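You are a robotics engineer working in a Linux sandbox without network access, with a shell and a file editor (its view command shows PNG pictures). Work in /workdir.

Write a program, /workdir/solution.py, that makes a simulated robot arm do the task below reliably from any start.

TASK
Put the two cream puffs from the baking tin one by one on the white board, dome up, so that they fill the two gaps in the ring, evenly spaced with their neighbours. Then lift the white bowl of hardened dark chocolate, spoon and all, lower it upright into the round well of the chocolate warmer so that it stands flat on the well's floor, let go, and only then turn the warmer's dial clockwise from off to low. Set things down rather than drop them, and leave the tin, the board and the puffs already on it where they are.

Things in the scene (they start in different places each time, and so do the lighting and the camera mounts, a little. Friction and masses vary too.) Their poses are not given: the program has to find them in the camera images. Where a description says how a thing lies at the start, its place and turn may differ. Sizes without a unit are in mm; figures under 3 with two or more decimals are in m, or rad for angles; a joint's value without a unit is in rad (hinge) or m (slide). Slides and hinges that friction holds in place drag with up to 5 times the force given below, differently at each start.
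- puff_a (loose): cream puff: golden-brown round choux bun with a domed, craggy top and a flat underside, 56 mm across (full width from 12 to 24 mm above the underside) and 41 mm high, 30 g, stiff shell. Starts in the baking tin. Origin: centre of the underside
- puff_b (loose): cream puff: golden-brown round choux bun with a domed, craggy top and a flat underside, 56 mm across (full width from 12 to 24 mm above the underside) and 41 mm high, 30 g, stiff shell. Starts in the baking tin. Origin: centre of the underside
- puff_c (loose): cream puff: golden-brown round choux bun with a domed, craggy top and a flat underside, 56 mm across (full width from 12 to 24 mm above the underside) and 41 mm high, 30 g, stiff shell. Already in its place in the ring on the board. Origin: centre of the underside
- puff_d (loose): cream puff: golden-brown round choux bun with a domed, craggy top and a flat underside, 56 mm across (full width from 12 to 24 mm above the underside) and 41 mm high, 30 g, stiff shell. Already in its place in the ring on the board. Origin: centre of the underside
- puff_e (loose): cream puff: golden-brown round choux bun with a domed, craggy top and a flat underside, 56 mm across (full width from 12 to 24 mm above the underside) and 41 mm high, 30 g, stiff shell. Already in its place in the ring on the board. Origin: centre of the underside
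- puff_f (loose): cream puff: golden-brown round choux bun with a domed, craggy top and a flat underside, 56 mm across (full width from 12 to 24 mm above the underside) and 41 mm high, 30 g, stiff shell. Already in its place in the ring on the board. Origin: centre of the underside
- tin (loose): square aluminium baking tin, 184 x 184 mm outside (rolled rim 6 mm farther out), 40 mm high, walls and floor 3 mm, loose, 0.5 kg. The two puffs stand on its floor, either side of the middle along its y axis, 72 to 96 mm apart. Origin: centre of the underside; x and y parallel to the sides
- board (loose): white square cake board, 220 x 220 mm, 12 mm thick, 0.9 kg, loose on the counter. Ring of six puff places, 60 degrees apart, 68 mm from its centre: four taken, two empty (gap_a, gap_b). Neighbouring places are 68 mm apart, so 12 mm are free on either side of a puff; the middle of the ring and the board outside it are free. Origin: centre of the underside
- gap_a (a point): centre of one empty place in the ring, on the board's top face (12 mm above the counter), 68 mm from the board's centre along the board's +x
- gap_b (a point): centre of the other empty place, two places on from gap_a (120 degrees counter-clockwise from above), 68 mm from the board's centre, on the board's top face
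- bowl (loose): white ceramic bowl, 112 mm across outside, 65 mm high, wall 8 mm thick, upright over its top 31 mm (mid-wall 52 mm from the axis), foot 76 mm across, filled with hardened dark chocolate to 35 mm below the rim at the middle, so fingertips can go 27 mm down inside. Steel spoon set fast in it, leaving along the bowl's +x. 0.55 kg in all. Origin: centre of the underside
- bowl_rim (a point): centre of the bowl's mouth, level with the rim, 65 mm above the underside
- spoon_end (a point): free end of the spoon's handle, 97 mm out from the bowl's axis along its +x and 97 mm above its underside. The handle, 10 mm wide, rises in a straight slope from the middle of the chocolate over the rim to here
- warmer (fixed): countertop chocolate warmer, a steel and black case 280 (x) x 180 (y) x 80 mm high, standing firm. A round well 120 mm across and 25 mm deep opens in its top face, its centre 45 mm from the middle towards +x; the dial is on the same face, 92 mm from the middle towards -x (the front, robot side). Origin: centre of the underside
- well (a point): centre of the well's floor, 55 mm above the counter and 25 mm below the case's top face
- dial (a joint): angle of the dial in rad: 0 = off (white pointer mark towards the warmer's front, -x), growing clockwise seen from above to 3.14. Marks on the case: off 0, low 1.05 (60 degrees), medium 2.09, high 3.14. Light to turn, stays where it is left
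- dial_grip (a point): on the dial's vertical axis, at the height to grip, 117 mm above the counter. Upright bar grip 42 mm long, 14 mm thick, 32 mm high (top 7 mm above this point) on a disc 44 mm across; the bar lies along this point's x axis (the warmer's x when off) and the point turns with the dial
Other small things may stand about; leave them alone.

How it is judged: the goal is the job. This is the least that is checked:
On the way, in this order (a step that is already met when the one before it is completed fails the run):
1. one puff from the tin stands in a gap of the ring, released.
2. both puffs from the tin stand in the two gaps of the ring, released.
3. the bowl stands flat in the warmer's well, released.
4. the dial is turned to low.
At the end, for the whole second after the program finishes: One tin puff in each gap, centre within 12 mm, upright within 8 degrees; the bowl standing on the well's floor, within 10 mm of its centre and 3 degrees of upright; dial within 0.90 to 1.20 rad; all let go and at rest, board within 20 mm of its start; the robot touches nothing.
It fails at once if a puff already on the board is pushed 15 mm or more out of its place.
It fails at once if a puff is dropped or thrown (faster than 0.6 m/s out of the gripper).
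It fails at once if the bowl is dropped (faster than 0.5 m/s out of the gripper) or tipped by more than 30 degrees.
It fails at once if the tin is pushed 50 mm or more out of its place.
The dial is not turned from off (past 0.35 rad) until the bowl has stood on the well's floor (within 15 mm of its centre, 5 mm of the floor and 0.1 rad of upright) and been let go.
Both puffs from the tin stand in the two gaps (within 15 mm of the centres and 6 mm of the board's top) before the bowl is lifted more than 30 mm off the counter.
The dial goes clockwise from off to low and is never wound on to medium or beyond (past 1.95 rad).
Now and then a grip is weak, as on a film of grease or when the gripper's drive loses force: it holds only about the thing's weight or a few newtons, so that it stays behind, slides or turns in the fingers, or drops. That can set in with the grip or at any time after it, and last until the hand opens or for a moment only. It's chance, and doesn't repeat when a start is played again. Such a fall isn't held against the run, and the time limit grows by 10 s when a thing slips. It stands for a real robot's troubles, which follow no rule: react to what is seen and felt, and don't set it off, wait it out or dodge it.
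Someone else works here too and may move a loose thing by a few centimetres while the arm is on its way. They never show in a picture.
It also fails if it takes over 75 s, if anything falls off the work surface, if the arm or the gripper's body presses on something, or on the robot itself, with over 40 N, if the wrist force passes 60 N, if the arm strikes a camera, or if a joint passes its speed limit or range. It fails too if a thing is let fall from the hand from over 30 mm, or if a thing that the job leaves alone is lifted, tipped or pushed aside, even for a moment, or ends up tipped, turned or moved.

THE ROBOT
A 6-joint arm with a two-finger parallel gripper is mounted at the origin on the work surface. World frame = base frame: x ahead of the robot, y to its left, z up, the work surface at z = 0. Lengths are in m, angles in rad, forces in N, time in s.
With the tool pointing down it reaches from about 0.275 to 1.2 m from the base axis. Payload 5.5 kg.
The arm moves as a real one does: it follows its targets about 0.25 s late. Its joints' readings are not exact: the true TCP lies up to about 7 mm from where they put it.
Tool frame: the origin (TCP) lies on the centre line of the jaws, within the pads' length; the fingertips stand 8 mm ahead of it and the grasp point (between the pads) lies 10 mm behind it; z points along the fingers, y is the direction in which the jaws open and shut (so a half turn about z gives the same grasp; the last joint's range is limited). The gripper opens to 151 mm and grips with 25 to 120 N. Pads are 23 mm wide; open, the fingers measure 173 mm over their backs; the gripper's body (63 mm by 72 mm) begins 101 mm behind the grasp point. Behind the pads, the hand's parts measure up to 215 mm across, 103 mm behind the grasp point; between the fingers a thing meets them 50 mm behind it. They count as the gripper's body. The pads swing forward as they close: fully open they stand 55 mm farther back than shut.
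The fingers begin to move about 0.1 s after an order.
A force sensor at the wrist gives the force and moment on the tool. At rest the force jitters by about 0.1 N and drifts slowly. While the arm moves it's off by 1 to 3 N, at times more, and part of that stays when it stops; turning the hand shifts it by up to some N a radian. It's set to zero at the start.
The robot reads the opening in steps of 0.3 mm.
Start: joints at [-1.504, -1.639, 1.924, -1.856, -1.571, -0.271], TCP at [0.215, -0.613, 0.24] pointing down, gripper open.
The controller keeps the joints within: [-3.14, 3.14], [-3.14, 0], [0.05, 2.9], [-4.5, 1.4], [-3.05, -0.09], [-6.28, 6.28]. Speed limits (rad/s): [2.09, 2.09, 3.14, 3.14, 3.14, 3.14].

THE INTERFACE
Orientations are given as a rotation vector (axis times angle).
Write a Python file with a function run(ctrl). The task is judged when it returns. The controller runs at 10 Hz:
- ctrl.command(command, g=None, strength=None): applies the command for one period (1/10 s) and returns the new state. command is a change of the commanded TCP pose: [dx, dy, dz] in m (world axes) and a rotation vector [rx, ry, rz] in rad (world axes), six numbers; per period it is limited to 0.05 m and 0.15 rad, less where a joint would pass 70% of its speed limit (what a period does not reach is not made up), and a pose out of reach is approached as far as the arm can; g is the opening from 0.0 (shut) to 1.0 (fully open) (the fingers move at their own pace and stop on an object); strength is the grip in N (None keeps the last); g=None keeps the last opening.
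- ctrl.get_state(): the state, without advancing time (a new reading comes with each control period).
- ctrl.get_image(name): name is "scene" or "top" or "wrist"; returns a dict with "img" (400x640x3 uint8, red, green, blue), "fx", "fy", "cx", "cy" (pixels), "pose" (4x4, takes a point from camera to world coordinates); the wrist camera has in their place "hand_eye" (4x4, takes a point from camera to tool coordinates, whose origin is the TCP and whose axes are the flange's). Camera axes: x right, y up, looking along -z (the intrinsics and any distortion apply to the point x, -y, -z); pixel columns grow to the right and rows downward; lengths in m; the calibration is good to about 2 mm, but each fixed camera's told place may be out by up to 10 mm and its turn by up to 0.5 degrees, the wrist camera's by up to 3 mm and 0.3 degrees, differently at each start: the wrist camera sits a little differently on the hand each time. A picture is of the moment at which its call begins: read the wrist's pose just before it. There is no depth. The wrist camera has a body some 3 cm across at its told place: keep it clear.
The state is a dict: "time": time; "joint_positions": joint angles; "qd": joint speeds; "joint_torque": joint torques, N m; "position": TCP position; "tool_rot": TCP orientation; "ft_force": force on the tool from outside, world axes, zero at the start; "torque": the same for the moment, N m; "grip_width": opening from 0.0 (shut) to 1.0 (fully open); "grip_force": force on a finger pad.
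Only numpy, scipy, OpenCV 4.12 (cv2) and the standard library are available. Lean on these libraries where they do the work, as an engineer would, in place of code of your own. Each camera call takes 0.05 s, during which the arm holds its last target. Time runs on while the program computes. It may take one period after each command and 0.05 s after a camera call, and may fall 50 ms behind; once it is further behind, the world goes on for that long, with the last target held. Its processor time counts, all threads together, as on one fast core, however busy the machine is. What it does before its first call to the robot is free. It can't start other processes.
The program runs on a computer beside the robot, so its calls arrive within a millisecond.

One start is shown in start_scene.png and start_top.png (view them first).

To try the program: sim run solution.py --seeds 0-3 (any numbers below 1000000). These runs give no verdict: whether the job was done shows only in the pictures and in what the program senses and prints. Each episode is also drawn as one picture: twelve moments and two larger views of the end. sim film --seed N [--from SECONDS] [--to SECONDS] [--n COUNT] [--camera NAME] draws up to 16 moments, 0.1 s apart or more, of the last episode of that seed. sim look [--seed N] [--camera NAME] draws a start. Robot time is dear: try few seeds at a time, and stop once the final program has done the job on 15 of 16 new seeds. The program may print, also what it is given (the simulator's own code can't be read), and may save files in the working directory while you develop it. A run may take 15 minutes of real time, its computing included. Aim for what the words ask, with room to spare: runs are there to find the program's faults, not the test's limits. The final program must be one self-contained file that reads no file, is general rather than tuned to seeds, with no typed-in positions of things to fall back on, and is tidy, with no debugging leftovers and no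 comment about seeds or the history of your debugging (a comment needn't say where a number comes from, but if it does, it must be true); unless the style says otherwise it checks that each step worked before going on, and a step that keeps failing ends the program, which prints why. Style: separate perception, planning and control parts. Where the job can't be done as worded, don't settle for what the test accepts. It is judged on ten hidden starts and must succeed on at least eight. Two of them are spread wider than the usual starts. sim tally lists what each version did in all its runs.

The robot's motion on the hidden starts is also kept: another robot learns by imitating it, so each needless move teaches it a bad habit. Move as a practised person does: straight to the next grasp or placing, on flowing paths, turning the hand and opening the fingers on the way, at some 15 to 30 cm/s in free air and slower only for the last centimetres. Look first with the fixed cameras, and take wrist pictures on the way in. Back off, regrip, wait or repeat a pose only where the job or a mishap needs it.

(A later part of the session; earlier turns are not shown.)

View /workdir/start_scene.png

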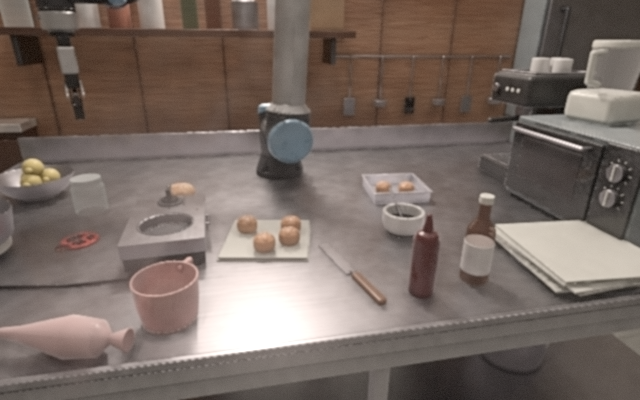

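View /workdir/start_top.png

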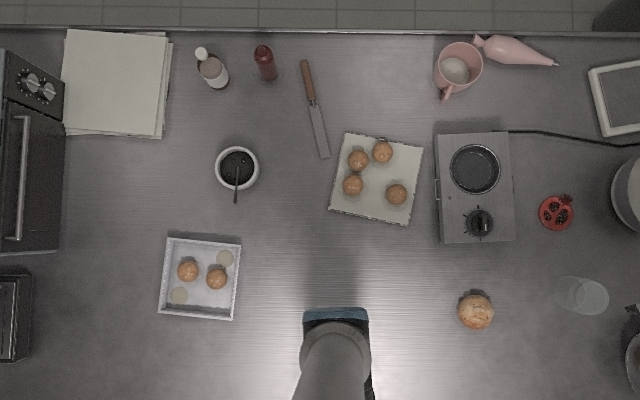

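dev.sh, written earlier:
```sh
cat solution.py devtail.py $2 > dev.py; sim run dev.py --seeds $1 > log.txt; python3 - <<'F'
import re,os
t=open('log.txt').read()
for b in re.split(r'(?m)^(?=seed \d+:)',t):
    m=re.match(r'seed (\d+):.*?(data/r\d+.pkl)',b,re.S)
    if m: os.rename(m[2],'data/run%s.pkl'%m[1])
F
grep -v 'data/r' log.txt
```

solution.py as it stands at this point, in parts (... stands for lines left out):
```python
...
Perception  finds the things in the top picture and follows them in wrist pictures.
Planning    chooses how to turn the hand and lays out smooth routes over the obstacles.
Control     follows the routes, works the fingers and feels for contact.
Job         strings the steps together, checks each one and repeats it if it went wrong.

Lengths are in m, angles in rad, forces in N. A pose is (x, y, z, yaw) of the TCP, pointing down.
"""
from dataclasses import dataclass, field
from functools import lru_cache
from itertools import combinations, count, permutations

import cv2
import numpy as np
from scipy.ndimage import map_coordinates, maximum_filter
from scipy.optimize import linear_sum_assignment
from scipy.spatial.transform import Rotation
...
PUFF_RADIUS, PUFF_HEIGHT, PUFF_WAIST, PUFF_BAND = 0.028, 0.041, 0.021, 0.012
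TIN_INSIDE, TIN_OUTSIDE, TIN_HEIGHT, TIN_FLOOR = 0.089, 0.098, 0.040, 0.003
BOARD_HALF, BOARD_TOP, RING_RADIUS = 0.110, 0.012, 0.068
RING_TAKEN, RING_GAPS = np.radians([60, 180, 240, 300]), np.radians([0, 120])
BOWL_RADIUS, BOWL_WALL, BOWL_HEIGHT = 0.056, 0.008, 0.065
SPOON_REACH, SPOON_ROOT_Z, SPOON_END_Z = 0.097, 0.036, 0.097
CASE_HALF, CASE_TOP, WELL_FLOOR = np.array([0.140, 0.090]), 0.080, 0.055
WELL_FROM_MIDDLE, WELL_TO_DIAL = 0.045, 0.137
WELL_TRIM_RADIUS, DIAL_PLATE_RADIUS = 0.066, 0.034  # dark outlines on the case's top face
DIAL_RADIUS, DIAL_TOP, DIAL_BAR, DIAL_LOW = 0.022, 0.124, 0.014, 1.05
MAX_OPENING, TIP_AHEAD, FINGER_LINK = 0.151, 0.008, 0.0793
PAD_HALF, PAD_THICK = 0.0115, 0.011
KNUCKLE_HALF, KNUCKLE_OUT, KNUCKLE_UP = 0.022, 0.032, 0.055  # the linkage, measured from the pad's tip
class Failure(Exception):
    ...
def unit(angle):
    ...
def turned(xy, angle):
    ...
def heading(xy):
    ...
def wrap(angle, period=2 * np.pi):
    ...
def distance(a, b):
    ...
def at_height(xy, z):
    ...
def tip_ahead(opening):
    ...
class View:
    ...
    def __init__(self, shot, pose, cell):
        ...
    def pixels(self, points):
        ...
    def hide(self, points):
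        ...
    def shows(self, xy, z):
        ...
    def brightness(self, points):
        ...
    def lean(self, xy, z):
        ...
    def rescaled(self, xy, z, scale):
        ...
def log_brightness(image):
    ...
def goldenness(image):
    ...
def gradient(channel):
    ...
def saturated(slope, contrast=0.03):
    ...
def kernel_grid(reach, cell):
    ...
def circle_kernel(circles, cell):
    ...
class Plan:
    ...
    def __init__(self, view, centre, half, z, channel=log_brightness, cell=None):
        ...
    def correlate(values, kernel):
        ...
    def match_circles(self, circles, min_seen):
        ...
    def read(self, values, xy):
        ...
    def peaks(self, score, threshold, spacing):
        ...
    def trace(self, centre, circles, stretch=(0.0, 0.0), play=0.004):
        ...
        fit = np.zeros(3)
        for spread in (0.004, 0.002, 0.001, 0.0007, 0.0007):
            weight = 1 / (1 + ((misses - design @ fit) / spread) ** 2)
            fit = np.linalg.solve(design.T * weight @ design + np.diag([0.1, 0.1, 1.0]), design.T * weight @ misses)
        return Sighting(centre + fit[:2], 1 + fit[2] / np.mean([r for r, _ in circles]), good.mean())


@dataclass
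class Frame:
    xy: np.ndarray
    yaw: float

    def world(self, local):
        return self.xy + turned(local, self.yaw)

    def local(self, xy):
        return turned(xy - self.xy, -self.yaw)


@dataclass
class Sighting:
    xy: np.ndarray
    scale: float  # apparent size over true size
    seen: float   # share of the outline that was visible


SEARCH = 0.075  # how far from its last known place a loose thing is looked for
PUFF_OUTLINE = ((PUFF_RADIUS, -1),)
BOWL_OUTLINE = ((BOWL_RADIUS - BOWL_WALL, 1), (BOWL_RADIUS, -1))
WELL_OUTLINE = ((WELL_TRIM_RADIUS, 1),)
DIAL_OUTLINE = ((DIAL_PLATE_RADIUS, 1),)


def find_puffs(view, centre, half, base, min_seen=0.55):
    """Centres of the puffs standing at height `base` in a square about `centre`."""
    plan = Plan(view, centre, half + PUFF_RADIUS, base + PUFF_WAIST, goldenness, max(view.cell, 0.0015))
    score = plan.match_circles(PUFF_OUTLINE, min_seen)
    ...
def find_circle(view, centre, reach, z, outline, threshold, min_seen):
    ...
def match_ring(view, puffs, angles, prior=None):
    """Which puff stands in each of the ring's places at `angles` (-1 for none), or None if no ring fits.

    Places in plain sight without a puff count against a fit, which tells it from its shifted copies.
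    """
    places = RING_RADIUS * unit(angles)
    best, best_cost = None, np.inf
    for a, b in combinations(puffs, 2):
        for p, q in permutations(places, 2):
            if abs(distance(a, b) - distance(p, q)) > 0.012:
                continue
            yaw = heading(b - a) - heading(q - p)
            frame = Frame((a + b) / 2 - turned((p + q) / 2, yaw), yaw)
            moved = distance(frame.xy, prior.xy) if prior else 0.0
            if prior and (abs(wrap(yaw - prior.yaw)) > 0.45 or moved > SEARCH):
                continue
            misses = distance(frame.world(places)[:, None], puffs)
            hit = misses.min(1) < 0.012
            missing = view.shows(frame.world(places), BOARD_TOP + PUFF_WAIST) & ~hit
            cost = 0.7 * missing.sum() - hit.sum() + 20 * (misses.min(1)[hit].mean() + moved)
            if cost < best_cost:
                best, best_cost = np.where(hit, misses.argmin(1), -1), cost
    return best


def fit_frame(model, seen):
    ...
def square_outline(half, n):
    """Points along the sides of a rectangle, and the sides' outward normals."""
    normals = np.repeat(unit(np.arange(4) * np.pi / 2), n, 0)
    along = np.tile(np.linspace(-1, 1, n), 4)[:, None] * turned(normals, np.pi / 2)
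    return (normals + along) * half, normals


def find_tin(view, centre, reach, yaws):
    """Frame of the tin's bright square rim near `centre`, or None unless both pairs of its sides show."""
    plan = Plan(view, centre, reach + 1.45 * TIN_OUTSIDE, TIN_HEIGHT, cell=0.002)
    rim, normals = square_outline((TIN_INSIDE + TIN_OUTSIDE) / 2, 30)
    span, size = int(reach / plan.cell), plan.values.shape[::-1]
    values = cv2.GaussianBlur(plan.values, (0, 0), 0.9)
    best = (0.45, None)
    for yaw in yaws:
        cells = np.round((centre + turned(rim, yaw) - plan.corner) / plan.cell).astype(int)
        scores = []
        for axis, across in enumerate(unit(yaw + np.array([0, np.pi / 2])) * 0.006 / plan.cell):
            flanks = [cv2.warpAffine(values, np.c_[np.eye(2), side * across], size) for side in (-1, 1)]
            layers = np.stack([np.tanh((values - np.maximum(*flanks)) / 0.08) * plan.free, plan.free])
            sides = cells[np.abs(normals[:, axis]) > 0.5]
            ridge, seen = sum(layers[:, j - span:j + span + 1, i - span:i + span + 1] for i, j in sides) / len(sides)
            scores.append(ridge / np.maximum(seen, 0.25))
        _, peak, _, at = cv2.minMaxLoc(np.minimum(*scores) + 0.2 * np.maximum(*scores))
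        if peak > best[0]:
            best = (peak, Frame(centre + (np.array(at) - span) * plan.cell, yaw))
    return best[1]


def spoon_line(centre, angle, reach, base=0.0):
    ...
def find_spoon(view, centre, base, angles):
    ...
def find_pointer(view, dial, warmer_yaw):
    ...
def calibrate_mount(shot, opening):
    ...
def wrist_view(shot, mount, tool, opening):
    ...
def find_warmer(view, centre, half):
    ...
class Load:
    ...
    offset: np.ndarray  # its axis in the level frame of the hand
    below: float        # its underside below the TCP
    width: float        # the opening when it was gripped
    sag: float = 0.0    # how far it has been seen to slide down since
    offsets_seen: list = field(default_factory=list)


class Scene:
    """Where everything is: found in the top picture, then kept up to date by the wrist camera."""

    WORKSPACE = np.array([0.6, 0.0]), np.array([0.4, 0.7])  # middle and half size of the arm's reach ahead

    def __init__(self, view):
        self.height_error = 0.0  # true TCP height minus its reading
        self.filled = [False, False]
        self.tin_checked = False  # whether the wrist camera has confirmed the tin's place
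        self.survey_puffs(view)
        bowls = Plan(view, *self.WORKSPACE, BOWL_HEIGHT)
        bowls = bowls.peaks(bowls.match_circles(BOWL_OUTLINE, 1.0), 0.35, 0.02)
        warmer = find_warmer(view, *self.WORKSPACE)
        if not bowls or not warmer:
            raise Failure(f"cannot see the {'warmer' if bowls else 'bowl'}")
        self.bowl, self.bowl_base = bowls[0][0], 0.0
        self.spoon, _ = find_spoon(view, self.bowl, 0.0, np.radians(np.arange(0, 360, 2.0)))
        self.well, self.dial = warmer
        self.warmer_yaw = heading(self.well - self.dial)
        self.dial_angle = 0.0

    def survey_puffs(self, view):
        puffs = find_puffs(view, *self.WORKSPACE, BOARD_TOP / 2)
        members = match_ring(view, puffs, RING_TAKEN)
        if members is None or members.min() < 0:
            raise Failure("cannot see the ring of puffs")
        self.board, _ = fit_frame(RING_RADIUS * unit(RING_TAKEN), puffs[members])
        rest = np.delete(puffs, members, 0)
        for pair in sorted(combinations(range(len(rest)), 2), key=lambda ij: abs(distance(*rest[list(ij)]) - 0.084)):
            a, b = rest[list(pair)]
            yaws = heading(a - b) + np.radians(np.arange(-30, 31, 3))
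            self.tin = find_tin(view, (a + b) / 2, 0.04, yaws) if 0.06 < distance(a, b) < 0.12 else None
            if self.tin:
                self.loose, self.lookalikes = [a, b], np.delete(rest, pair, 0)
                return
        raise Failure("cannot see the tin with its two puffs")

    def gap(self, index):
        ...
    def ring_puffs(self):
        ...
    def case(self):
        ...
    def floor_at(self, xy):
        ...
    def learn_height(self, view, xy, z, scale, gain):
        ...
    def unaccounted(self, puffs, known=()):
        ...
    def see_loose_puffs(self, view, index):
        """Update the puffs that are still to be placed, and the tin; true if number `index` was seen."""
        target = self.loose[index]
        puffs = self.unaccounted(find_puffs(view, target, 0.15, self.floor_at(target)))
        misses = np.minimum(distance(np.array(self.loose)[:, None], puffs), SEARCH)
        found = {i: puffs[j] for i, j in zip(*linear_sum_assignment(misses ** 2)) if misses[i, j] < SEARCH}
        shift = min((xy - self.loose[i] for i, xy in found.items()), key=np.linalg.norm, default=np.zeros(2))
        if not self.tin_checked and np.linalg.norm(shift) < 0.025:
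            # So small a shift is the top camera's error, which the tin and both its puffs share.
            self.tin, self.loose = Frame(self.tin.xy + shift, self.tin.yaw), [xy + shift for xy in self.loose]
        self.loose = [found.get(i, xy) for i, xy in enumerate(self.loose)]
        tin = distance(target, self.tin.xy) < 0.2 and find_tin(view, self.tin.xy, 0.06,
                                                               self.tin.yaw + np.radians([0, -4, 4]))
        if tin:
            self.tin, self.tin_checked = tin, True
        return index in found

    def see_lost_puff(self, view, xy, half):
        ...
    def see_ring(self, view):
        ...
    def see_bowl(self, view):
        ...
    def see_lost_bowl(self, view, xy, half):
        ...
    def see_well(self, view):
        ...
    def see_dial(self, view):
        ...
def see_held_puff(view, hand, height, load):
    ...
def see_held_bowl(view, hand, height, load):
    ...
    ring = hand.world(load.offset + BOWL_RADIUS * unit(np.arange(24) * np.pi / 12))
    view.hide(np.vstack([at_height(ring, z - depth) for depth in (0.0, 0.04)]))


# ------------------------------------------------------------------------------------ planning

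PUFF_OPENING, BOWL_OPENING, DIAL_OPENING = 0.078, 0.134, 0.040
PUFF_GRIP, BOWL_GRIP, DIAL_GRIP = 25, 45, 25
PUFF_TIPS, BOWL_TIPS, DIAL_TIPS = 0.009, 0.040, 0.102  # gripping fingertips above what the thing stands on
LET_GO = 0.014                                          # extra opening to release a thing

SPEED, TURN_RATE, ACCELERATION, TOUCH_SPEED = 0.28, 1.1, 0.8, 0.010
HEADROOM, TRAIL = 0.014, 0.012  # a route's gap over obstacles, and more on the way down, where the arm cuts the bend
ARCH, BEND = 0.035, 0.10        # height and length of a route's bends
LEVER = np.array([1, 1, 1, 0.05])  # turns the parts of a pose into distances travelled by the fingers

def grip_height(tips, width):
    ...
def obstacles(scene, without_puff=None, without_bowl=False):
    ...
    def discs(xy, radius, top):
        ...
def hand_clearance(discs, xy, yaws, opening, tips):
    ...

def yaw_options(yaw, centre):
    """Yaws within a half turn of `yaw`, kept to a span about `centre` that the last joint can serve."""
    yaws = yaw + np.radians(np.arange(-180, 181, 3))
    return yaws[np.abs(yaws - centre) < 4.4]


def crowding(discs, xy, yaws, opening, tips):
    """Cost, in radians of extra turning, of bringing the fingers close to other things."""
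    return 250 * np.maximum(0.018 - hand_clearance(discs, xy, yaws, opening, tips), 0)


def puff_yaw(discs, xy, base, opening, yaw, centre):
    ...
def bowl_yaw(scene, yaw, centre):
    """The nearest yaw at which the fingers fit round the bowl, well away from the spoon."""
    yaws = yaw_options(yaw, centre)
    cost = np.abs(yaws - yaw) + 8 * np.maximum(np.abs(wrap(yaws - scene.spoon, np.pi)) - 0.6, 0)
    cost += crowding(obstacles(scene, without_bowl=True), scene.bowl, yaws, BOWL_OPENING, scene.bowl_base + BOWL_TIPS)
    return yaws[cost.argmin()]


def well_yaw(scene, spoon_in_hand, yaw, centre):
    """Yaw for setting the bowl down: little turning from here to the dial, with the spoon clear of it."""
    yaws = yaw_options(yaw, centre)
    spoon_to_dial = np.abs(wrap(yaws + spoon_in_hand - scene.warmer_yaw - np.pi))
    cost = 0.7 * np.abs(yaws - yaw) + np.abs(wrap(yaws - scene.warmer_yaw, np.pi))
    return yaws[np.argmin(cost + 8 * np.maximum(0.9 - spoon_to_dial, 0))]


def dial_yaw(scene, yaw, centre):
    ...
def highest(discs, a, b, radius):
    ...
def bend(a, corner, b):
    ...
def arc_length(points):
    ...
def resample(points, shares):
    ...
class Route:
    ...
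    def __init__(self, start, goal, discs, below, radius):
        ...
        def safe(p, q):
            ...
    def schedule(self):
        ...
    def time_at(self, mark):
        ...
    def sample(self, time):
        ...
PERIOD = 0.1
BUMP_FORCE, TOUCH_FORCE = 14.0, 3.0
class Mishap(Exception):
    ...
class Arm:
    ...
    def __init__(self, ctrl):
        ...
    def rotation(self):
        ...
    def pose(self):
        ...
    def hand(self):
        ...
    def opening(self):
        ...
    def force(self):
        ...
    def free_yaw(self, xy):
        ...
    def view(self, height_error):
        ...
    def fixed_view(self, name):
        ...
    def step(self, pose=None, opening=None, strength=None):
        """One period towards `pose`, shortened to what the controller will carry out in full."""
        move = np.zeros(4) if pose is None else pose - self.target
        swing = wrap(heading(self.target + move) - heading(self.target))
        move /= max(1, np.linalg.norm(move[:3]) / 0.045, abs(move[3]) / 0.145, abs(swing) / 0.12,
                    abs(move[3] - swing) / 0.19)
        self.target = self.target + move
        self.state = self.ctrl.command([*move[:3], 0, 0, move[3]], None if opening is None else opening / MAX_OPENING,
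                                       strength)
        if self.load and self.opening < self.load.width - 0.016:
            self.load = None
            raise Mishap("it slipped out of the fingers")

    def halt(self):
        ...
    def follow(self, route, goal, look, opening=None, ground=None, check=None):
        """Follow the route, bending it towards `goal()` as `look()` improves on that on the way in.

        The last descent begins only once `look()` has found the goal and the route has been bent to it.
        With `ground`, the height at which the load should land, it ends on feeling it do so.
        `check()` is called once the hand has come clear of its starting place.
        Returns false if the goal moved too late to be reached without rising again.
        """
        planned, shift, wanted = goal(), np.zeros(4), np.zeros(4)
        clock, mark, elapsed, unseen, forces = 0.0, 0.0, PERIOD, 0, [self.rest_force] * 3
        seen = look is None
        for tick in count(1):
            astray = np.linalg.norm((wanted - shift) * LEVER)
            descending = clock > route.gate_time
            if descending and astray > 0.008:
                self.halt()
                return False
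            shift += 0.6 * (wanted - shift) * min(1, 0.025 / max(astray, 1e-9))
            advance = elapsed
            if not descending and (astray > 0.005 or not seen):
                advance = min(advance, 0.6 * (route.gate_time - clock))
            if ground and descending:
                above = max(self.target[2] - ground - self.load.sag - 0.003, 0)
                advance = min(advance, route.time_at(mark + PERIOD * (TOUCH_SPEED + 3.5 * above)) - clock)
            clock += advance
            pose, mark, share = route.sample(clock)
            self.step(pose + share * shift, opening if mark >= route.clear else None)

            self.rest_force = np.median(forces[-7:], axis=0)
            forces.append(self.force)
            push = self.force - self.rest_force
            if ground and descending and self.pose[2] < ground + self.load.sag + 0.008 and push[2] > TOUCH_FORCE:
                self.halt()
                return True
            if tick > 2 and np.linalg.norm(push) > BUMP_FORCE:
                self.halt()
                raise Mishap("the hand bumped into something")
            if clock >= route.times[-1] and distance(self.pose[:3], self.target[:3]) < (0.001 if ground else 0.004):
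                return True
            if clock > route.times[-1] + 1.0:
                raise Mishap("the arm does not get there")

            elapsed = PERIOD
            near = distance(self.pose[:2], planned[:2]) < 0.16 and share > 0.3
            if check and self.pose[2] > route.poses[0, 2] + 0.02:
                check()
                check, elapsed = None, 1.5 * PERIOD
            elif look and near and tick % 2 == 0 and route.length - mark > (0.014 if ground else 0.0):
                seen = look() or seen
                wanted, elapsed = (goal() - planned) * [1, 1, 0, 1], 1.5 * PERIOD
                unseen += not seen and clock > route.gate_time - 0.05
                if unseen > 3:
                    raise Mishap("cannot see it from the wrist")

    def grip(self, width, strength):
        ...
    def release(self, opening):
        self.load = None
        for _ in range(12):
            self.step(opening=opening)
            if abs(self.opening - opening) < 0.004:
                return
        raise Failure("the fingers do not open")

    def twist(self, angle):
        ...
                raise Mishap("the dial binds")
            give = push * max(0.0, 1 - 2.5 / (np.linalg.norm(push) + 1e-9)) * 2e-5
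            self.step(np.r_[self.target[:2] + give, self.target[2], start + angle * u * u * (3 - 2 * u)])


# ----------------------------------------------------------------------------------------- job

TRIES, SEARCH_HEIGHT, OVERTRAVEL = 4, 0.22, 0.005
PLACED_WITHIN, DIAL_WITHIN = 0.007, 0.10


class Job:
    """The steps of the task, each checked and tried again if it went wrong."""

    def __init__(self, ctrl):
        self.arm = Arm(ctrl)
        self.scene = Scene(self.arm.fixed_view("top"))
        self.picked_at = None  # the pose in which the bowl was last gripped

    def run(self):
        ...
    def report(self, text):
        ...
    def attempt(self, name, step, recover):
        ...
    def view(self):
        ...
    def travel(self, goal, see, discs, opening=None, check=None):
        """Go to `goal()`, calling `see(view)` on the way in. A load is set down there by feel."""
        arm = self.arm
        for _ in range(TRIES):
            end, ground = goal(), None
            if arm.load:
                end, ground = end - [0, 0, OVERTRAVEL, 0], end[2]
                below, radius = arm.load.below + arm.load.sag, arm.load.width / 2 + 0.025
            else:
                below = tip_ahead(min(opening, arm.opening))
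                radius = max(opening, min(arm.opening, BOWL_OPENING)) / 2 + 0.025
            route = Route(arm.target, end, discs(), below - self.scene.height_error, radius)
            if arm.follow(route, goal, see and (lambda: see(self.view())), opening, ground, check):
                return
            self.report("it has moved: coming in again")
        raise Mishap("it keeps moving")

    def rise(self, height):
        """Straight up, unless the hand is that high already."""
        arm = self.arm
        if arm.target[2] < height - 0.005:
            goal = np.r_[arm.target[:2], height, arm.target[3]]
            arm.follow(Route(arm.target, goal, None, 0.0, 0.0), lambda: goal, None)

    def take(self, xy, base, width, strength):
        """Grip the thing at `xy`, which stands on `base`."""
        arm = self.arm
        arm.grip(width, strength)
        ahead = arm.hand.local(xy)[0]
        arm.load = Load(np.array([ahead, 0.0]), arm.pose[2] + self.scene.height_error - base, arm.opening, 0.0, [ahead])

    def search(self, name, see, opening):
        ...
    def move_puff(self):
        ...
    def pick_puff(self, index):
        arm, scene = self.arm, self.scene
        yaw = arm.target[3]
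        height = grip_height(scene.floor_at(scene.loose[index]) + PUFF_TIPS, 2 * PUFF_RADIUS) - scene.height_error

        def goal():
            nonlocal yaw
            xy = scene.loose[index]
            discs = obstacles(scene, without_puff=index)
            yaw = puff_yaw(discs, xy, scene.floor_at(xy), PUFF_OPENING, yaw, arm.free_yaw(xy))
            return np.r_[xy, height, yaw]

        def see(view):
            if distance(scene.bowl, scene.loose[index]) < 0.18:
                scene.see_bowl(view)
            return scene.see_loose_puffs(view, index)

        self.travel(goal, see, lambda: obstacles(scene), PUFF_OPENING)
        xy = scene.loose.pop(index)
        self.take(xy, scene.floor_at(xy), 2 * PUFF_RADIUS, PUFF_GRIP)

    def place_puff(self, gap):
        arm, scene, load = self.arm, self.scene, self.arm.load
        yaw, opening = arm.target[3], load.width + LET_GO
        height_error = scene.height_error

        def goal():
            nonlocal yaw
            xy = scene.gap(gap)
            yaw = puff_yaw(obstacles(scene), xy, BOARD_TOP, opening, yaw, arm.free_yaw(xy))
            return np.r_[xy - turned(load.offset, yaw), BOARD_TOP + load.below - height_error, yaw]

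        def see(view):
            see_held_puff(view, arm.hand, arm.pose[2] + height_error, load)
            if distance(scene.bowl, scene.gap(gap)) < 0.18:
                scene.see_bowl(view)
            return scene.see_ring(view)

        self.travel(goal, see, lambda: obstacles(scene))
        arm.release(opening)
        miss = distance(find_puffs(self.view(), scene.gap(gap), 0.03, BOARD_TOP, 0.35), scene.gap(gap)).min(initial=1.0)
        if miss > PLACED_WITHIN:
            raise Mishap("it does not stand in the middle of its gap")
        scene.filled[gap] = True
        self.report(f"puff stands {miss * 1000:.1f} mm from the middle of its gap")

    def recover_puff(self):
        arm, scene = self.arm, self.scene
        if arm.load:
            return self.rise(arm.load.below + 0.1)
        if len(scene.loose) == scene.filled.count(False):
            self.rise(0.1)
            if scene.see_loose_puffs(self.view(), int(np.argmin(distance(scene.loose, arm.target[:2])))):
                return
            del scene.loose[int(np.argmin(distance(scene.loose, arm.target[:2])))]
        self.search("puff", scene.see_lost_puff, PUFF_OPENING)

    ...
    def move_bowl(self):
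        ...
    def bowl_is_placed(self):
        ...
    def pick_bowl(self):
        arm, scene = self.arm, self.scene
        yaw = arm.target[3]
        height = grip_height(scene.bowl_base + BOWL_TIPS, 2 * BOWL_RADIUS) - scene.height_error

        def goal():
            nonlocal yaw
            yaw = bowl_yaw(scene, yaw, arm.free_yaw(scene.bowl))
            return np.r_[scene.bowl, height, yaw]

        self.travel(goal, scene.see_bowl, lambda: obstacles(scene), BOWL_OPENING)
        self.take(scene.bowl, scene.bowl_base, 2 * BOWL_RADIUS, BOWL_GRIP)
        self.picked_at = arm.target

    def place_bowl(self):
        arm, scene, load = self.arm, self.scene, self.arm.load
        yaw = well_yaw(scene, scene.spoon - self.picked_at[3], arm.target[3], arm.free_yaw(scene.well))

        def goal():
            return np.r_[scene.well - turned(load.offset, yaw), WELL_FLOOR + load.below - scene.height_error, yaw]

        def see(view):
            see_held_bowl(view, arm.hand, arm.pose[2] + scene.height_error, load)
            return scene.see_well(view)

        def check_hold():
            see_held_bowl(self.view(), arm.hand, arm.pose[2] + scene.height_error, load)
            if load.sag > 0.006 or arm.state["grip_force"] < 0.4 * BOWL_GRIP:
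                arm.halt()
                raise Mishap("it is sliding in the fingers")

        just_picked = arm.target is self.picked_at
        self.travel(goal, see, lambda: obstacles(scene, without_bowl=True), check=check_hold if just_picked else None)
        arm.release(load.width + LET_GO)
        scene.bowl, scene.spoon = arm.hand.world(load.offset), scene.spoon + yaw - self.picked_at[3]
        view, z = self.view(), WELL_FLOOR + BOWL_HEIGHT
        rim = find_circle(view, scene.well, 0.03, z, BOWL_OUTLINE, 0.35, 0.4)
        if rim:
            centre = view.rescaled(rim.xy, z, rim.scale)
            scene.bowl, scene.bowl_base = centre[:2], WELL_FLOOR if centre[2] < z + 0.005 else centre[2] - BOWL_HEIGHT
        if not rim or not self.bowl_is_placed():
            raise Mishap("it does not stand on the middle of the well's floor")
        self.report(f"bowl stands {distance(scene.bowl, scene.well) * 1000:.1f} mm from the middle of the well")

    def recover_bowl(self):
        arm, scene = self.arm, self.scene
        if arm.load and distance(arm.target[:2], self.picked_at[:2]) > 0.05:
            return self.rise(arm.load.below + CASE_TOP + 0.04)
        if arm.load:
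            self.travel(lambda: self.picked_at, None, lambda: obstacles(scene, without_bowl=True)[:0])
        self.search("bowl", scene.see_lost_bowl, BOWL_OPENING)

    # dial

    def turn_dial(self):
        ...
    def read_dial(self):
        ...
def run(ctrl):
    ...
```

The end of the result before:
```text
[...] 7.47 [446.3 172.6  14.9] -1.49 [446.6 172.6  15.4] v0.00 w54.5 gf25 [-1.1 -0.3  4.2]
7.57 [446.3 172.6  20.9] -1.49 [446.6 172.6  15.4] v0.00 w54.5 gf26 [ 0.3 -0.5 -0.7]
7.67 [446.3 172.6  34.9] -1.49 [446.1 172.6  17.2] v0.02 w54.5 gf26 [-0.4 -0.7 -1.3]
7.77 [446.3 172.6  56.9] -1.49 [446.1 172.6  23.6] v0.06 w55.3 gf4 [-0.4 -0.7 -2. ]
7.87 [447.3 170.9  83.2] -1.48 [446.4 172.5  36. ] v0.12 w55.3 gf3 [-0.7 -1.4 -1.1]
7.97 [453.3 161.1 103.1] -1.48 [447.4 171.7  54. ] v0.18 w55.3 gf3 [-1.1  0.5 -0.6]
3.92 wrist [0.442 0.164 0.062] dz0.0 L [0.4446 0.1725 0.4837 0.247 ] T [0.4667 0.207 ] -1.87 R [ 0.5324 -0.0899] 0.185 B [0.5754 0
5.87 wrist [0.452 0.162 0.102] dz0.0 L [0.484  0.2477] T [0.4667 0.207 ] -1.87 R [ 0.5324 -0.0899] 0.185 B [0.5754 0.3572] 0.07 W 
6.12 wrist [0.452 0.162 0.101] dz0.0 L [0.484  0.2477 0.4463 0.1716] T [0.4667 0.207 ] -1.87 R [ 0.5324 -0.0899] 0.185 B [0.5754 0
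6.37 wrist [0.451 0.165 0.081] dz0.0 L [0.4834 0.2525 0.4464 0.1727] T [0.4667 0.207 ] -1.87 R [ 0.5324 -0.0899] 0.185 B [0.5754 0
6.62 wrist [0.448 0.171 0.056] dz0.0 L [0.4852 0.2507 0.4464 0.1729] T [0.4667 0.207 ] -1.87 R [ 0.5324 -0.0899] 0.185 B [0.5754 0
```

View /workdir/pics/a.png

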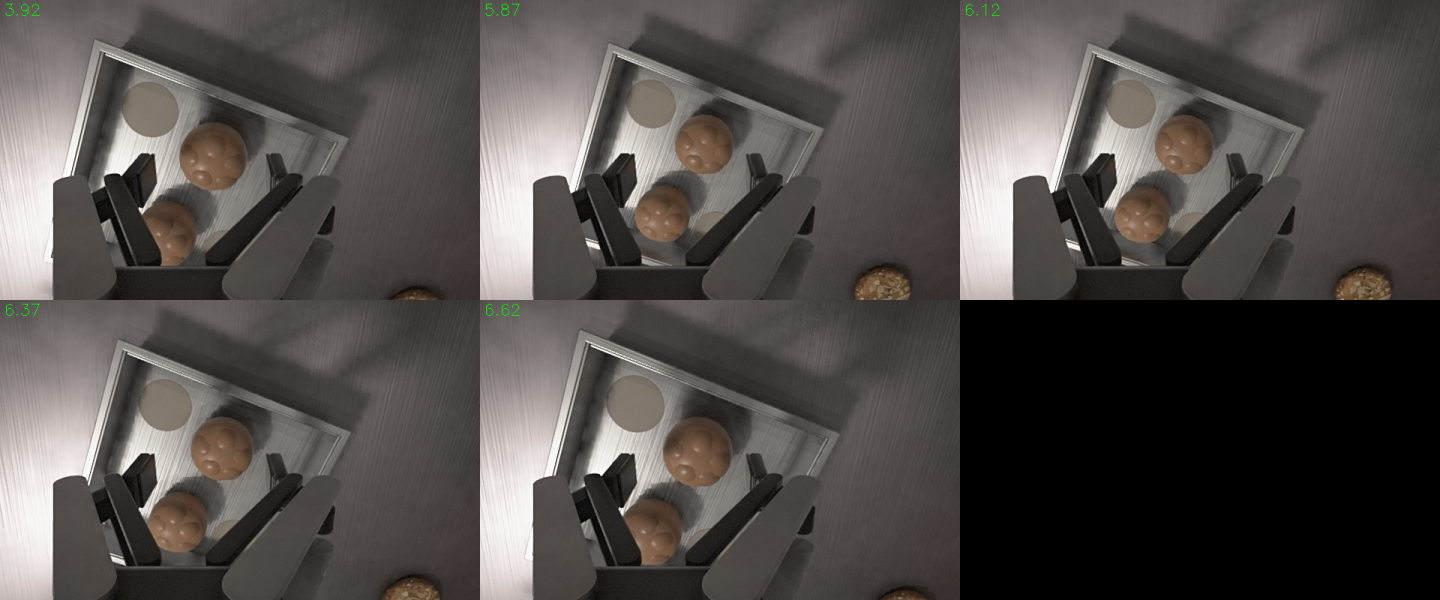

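```bash
cd /workdir; python3 - <<'E'
s=open('solution.py').read()
def rep(a,b):
    global s
    assert s.count(a)>=1,a
    s=s.replace(a,b)
def cut(a,b,new):
    global s
    i=s.index(a);j=s.index(b,i) if b else len(s); s=s[:i]+new+s[j:]
rep('''def find_tin(view, centre, reach, yaws):
    """Frame of the tin's bright square rim near `centre`, or None unless both pairs of its sides show."""''',
'''def find_tin(view, centre, reach, yaws):
    """Score and frame of the tin's bright square rim near `centre`; both pairs of its sides must show."""''')
rep("best = (0.45, None)","best = (0.0, None)");rep("    return best[1]\n","    return best\n")
rep("SEARCH = 0.075 ","TIN_SCORE = 0.5  # least score at which a square is taken for the tin\nSEARCH = 0.075  ")
rep('''            self.tin = find_tin(view, (a + b) / 2, 0.04, yaws) if 0.06 < distance(a, b) < 0.12 else None
            if self.tin:''','''            score, self.tin = find_tin(view, (a + b) / 2, 0.04, yaws)
            if score > TIN_SCORE and 0.06 < distance(a, b) < 0.12:''')
rep("self.tin_checked = False  # whether the wrist camera has confirmed the tin's place","self.tin_score = 0.0  # of the best wrist sighting of the tin since anything in it last moved")
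cut("        shift = min((xy","        return index in found",'''        shifts = sorted((xy - self.loose[i] for i, xy in found.items()), key=np.linalg.norm)
        if shifts and not self.tin_score and np.linalg.norm(shifts[0]) < 0.025:
            # So small a shift is the top camera's error, which the tin and both its puffs share.
            self.tin = Frame(self.tin.xy + shifts[0], self.tin.yaw)
            self.loose = [xy + shifts[0] for xy in self.loose]
        elif shifts and np.linalg.norm(shifts[-1]) > 0.012:
            self.tin_score = min(self.tin_score, TIN_SCORE)
        self.loose = [found.get(i, xy) for i, xy in enumerate(self.loose)]
        if distance(target, self.tin.xy) < 0.2:
            score, tin = find_tin(view, self.tin.xy, 0.06, self.tin.yaw + np.radians([0, -4, 4]))
            if score > max(self.tin_score, TIN_SCORE):
                self.tin, self.tin_score = tin, score
''')
cut("@dataclass\nclass Load","class Scene",'''@dataclass
class Load:
    """A thing in the hand."""
    offset: np.ndarray     # its axis in the level frame of the hand
    below: float           # its underside below the TCP
    width: float           # the opening when it was gripped
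    least_grip: float      # pad force below which it is not safe to carry
    picked_at: np.ndarray  # the pose in which it was gripped
    offsets_seen: list     # its distance towards the camera, in each sighting
    sag: float = 0.0       # how far it has been seen to slide down


''')
rep("from dataclasses import dataclass, field","from dataclasses import dataclass")
cut("def crowding(","def well_yaw",'''def grip_yaw(discs, xy, opening, tips, yaws, cost):
    """Of `yaws`, the one with the least `cost` (in radians of turning) once crowding the fingers is added."""
    return yaws[np.argmin(cost + 250 * np.maximum(0.018 - hand_clearance(discs, xy, yaws, opening, tips), 0))]


def puff_yaw(discs, xy, base, opening, yaw, centre, chosen):
    """The nearest yaw at which the fingers fit round a puff. One already `chosen` is kept while it will do."""
    if chosen and hand_clearance(discs, xy, np.array([yaw]), opening, base + PUFF_TIPS)[0] > 0.007:
        return yaw
    yaws = yaw_options(yaw, centre)
    return grip_yaw(discs, xy, opening, base + PUFF_TIPS, yaws, np.abs(yaws - yaw))


def bowl_yaw(scene, yaw, centre, chosen):
    """The nearest yaw at which the fingers fit round the bowl, well away from the spoon."""
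    discs, tips = obstacles(scene, without_bowl=True), scene.bowl_base + BOWL_TIPS
    if chosen and abs(wrap(yaw - scene.spoon, np.pi)) < 0.8 \\
            and hand_clearance(discs, scene.bowl, np.array([yaw]), BOWL_OPENING, tips)[0] > 0.007:
        return yaw
    yaws = yaw_options(yaw, centre)
    cost = np.abs(yaws - yaw) + 8 * np.maximum(np.abs(wrap(yaws - scene.spoon, np.pi)) - 0.6, 0)
    return grip_yaw(discs, scene.bowl, BOWL_OPENING, tips, yaws, cost)


''')
rep('''            self.load = None
            raise Mishap("it slipped''','''            self.load = None
            self.halt()
            raise Mishap("it slipped''')
rep('''            if clock >= route.times[-1] and''','''            if check and share < 0.2 and self.state["grip_force"] < self.load.least_grip:
                self.halt()
                raise Mishap("the grip has gone slack")
            if clock >= route.times[-1] and'''.replace("check and share","leaving and share"))
rep("        seen = look is None\n","        seen, leaving = look is None, self.load and self.target is self.load.picked_at\n")
rep("if check and self.pose[2]","if check and leaving and self.pose[2]")
rep("`check()` is called once the hand has come clear of its starting place.","`check()` is called once a load that was just gripped has come off the ground.")
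rep('''    def take(self, xy, base, width, strength):''','''    def take(self, xy, base, width, strength, least_grip):''')
rep('''        arm.load = Load(np.array([ahead, 0.0]), arm.pose[2] + self.scene.height_error - base, arm.opening, 0.0, [ahead])
''','''        below = arm.pose[2] + self.scene.height_error - base
        arm.load = Load(np.array([ahead, 0.0]), below, arm.opening, least_grip, arm.target, [ahead])

    def settle_load(self, clear_height):
        """After a mishap, put the load back if it has hardly left, or else lift it for another try."""
        arm = self.arm
        try:
            if arm.load and distance(arm.target[:2], arm.load.picked_at[:2]) > 0.05:
                self.rise(clear_height + arm.load.below + arm.load.sag)
            elif arm.load:
                home = arm.load.picked_at
                self.travel(lambda: home, None, lambda: np.empty((0, 4)))
                arm.release(arm.load.width + LET_GO)
        except Mishap as mishap:
            self.report(mishap)
''')
rep("2 * PUFF_RADIUS, PUFF_GRIP)","2 * PUFF_RADIUS, PUFF_GRIP, PUFF_LEAST_GRIP)")
rep("2 * BOWL_RADIUS, BOWL_GRIP)\n        self.picked_at = arm.target\n","2 * BOWL_RADIUS, BOWL_GRIP, BOWL_LEAST_GRIP)\n")
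rep("PUFF_GRIP, BOWL_GRIP, DIAL_GRIP = 25, 45, 25\n","PUFF_GRIP, BOWL_GRIP, DIAL_GRIP = 25, 45, 25\nPUFF_LEAST_GRIP, BOWL_LEAST_GRIP = 1.5, 15\n")
rep("\n        self.picked_at = None  # the pose in which the bowl was last gripped","")
rep("        just_picked = arm.target is self.picked_at\n","");rep("check=check_hold if just_picked else None","check=check_hold")
rep(' or arm.state["grip_force"] < 0.4 * BOWL_GRIP',"")
cut("    def recover_bowl","    # dial",'''    def recover_bowl(self):
        self.settle_load(CASE_TOP + 0.04)
        if not self.arm.load:
            self.search("bowl", self.scene.see_lost_bowl, BOWL_OPENING)

''')
rep("self.picked_at[3]","load.picked_at[3]")
rep('''        if arm.load:
            return self.rise(arm.load.below + 0.1)
''','''        self.settle_load(BOARD_TOP + PUFF_HEIGHT + 0.04)
        if arm.load:
            return
''')
rep('''        yaw = arm.target[3]
        height''','''        yaw, chosen = arm.target[3], False
        height''')
rep("yaw, opening = arm.target[3], load.width + LET_GO","yaw, chosen, opening = arm.target[3], False, load.width + LET_GO")
rep("nonlocal yaw","nonlocal yaw, chosen")
rep("yaw = puff_yaw(discs, xy, scene.floor_at(xy), PUFF_OPENING, yaw, arm.free_yaw(xy))","yaw, chosen = puff_yaw(discs, xy, scene.floor_at(xy), PUFF_OPENING, yaw, arm.free_yaw(xy), chosen), True")
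rep("yaw = puff_yaw(obstacles(scene), xy, BOARD_TOP, opening, yaw, arm.free_yaw(xy))","yaw, chosen = puff_yaw(obstacles(scene), xy, BOARD_TOP, opening, yaw, arm.free_yaw(xy), chosen), True")
rep("yaw = bowl_yaw(scene, yaw, arm.free_yaw(scene.bowl))","yaw, chosen = bowl_yaw(scene, yaw, arm.free_yaw(scene.bowl), chosen), True")
rep("OVERTRAVEL = 4,","OVERTRAVEL = 5,")
open('solution.py','w').write(s)
E
time bash dev.sh 4-11
```

```text
seed 4: ran (28.85 s, 0.25 s of it while the program computed)
  peaks (forces smoothed over 0.04 s; joint_speed as a share of its limit): {'wrist_N': 23.86, 'joint_speed': 0.51}
  printed:
      8.1 s: puff stands 0.7 mm from the middle of its gap
     14.6 s: puff stands 0.2 mm from the middle of its gap
     22.1 s: bowl stands 0.5 mm from the middle of the well
     27.4 s: dial stands at 1.00 rad
seed 5: ran (33.41 s, 0.26 s of it while the program computed)
  peaks (forces smoothed over 0.04 s; joint_speed as a share of its limit): {'wrist_N': 45.65, 'joint_speed': 0.45}
  printed:
      6.1 s: placing a puff: it slipped out of the fingers
     12.0 s: puff stands 1.0 mm from the middle of its gap
     19.6 s: puff stands 1.8 mm from the middle of its gap
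     26.7 s: bowl stands 1.2 mm from the middle of the well
     31.9 s: dial stands at 1.04 rad
seed 6: ran (30.27 s, 0.37 s of it while the program computed)
  peaks (forces smoothed over 0.04 s; joint_speed as a share of its limit): {'wrist_N': 33.83, 'joint_speed': 0.46}
  printed:
      9.0 s: puff stands 0.5 mm from the middle of its gap
     16.3 s: puff stands 0.7 mm from the middle of its gap
     23.6 s: bowl stands 1.7 mm from the middle of the well
     28.8 s: dial stands at 1.04 rad
seed 7: ran (30.11 s, 0.26 s of it while the program computed)
  peaks (forces smoothed over 0.04 s; joint_speed as a share of its limit): {'wrist_N': 22.54, 'joint_speed': 0.38}
  printed:
      8.1 s: puff stands 0.6 mm from the middle of its gap
     15.0 s: puff stands 0.5 mm from the middle of its gap
     23.6 s: bowl stands 1.2 mm from the middle of the well
     28.6 s: dial stands at 1.04 rad
seed 8: ran (31.75 s, 0.15 s of it while the program computed)
  peaks (forces smoothed over 0.04 s; joint_speed as a share of its limit): {'wrist_N': 22.79, 'joint_speed': 0.46}; upsets: ['bowl was moved 16 mm at 18.2 s']
  printed:
      9.1 s: puff stands 1.7 mm from the middle of its gap
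     16.6 s: puff stands 0.7 mm from the middle of its gap
     25.0 s: bowl stands 1.1 mm from the middle of the well
     30.2 s: dial stands at 1.03 rad
seed 9: ran (29.91 s, 0.31 s of it while the program computed)
  peaks (forces smoothed over 0.04 s; joint_speed as a share of its limit): {'wrist_N': 22.82, 'joint_speed': 0.36}; upsets: ['bowl was moved 22 mm at 4.6 s']
  printed:
      8.8 s: puff stands 0.8 mm from the middle of its gap
     16.0 s: puff stands 0.9 mm from the middle of its gap
     23.3 s: bowl stands 1.4 mm from the middle of the well
     28.4 s: dial stands at 1.04 rad
seed 10: ran (32.45 s, 0.35 s of it while the program computed)
  peaks (forces smoothed over 0.04 s; joint_speed as a share of its limit): {'wrist_N': 43.85, 'joint_speed': 0.48}
  printed:
      5.8 s: placing a puff: it slipped out of the fingers
     11.7 s: puff stands 0.7 mm from the middle of its gap
     18.9 s: puff stands 2.3 mm from the middle of its gap
     25.7 s: bowl stands 1.9 mm from the middle of the well
     30.9 s: dial stands at 1.03 rad
seed 11: ran (28.91 s, 0.21 s of it while the program computed)
  peaks (forces smoothed over 0.04 s; joint_speed as a share of its limit): {'wrist_N': 24.21, 'joint_speed': 0.4}
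  printed:
      8.2 s: puff stands 1.5 mm from the middle of its gap
     15.1 s: puff stands 1.9 mm from the middle of its gap
     22.3 s: bowl stands 0.6 mm from the middle of the well
     27.4 s: dial stands at 1.00 rad
seed 4 drawn, picture: /workdir/pics/film_49_4.png
seed 5 drawn, picture: /workdir/pics/film_49_5.png
seed 6 drawn, picture: /workdir/pics/film_49_6.png
seed 7 drawn, picture: /workdir/pics/film_49_7.png
seed 8 drawn, picture: /workdir/pics/film_49_8.png
seed 9 drawn, picture: /workdir/pics/film_49_9.png
seed 10 drawn, picture: /workdir/pics/film_49_10.png
seed 11 drawn, picture: /workdir/pics/film_49_11.png
8 run

real	3m0.762s
user	0m0.071s
sys	0m0.009s
```

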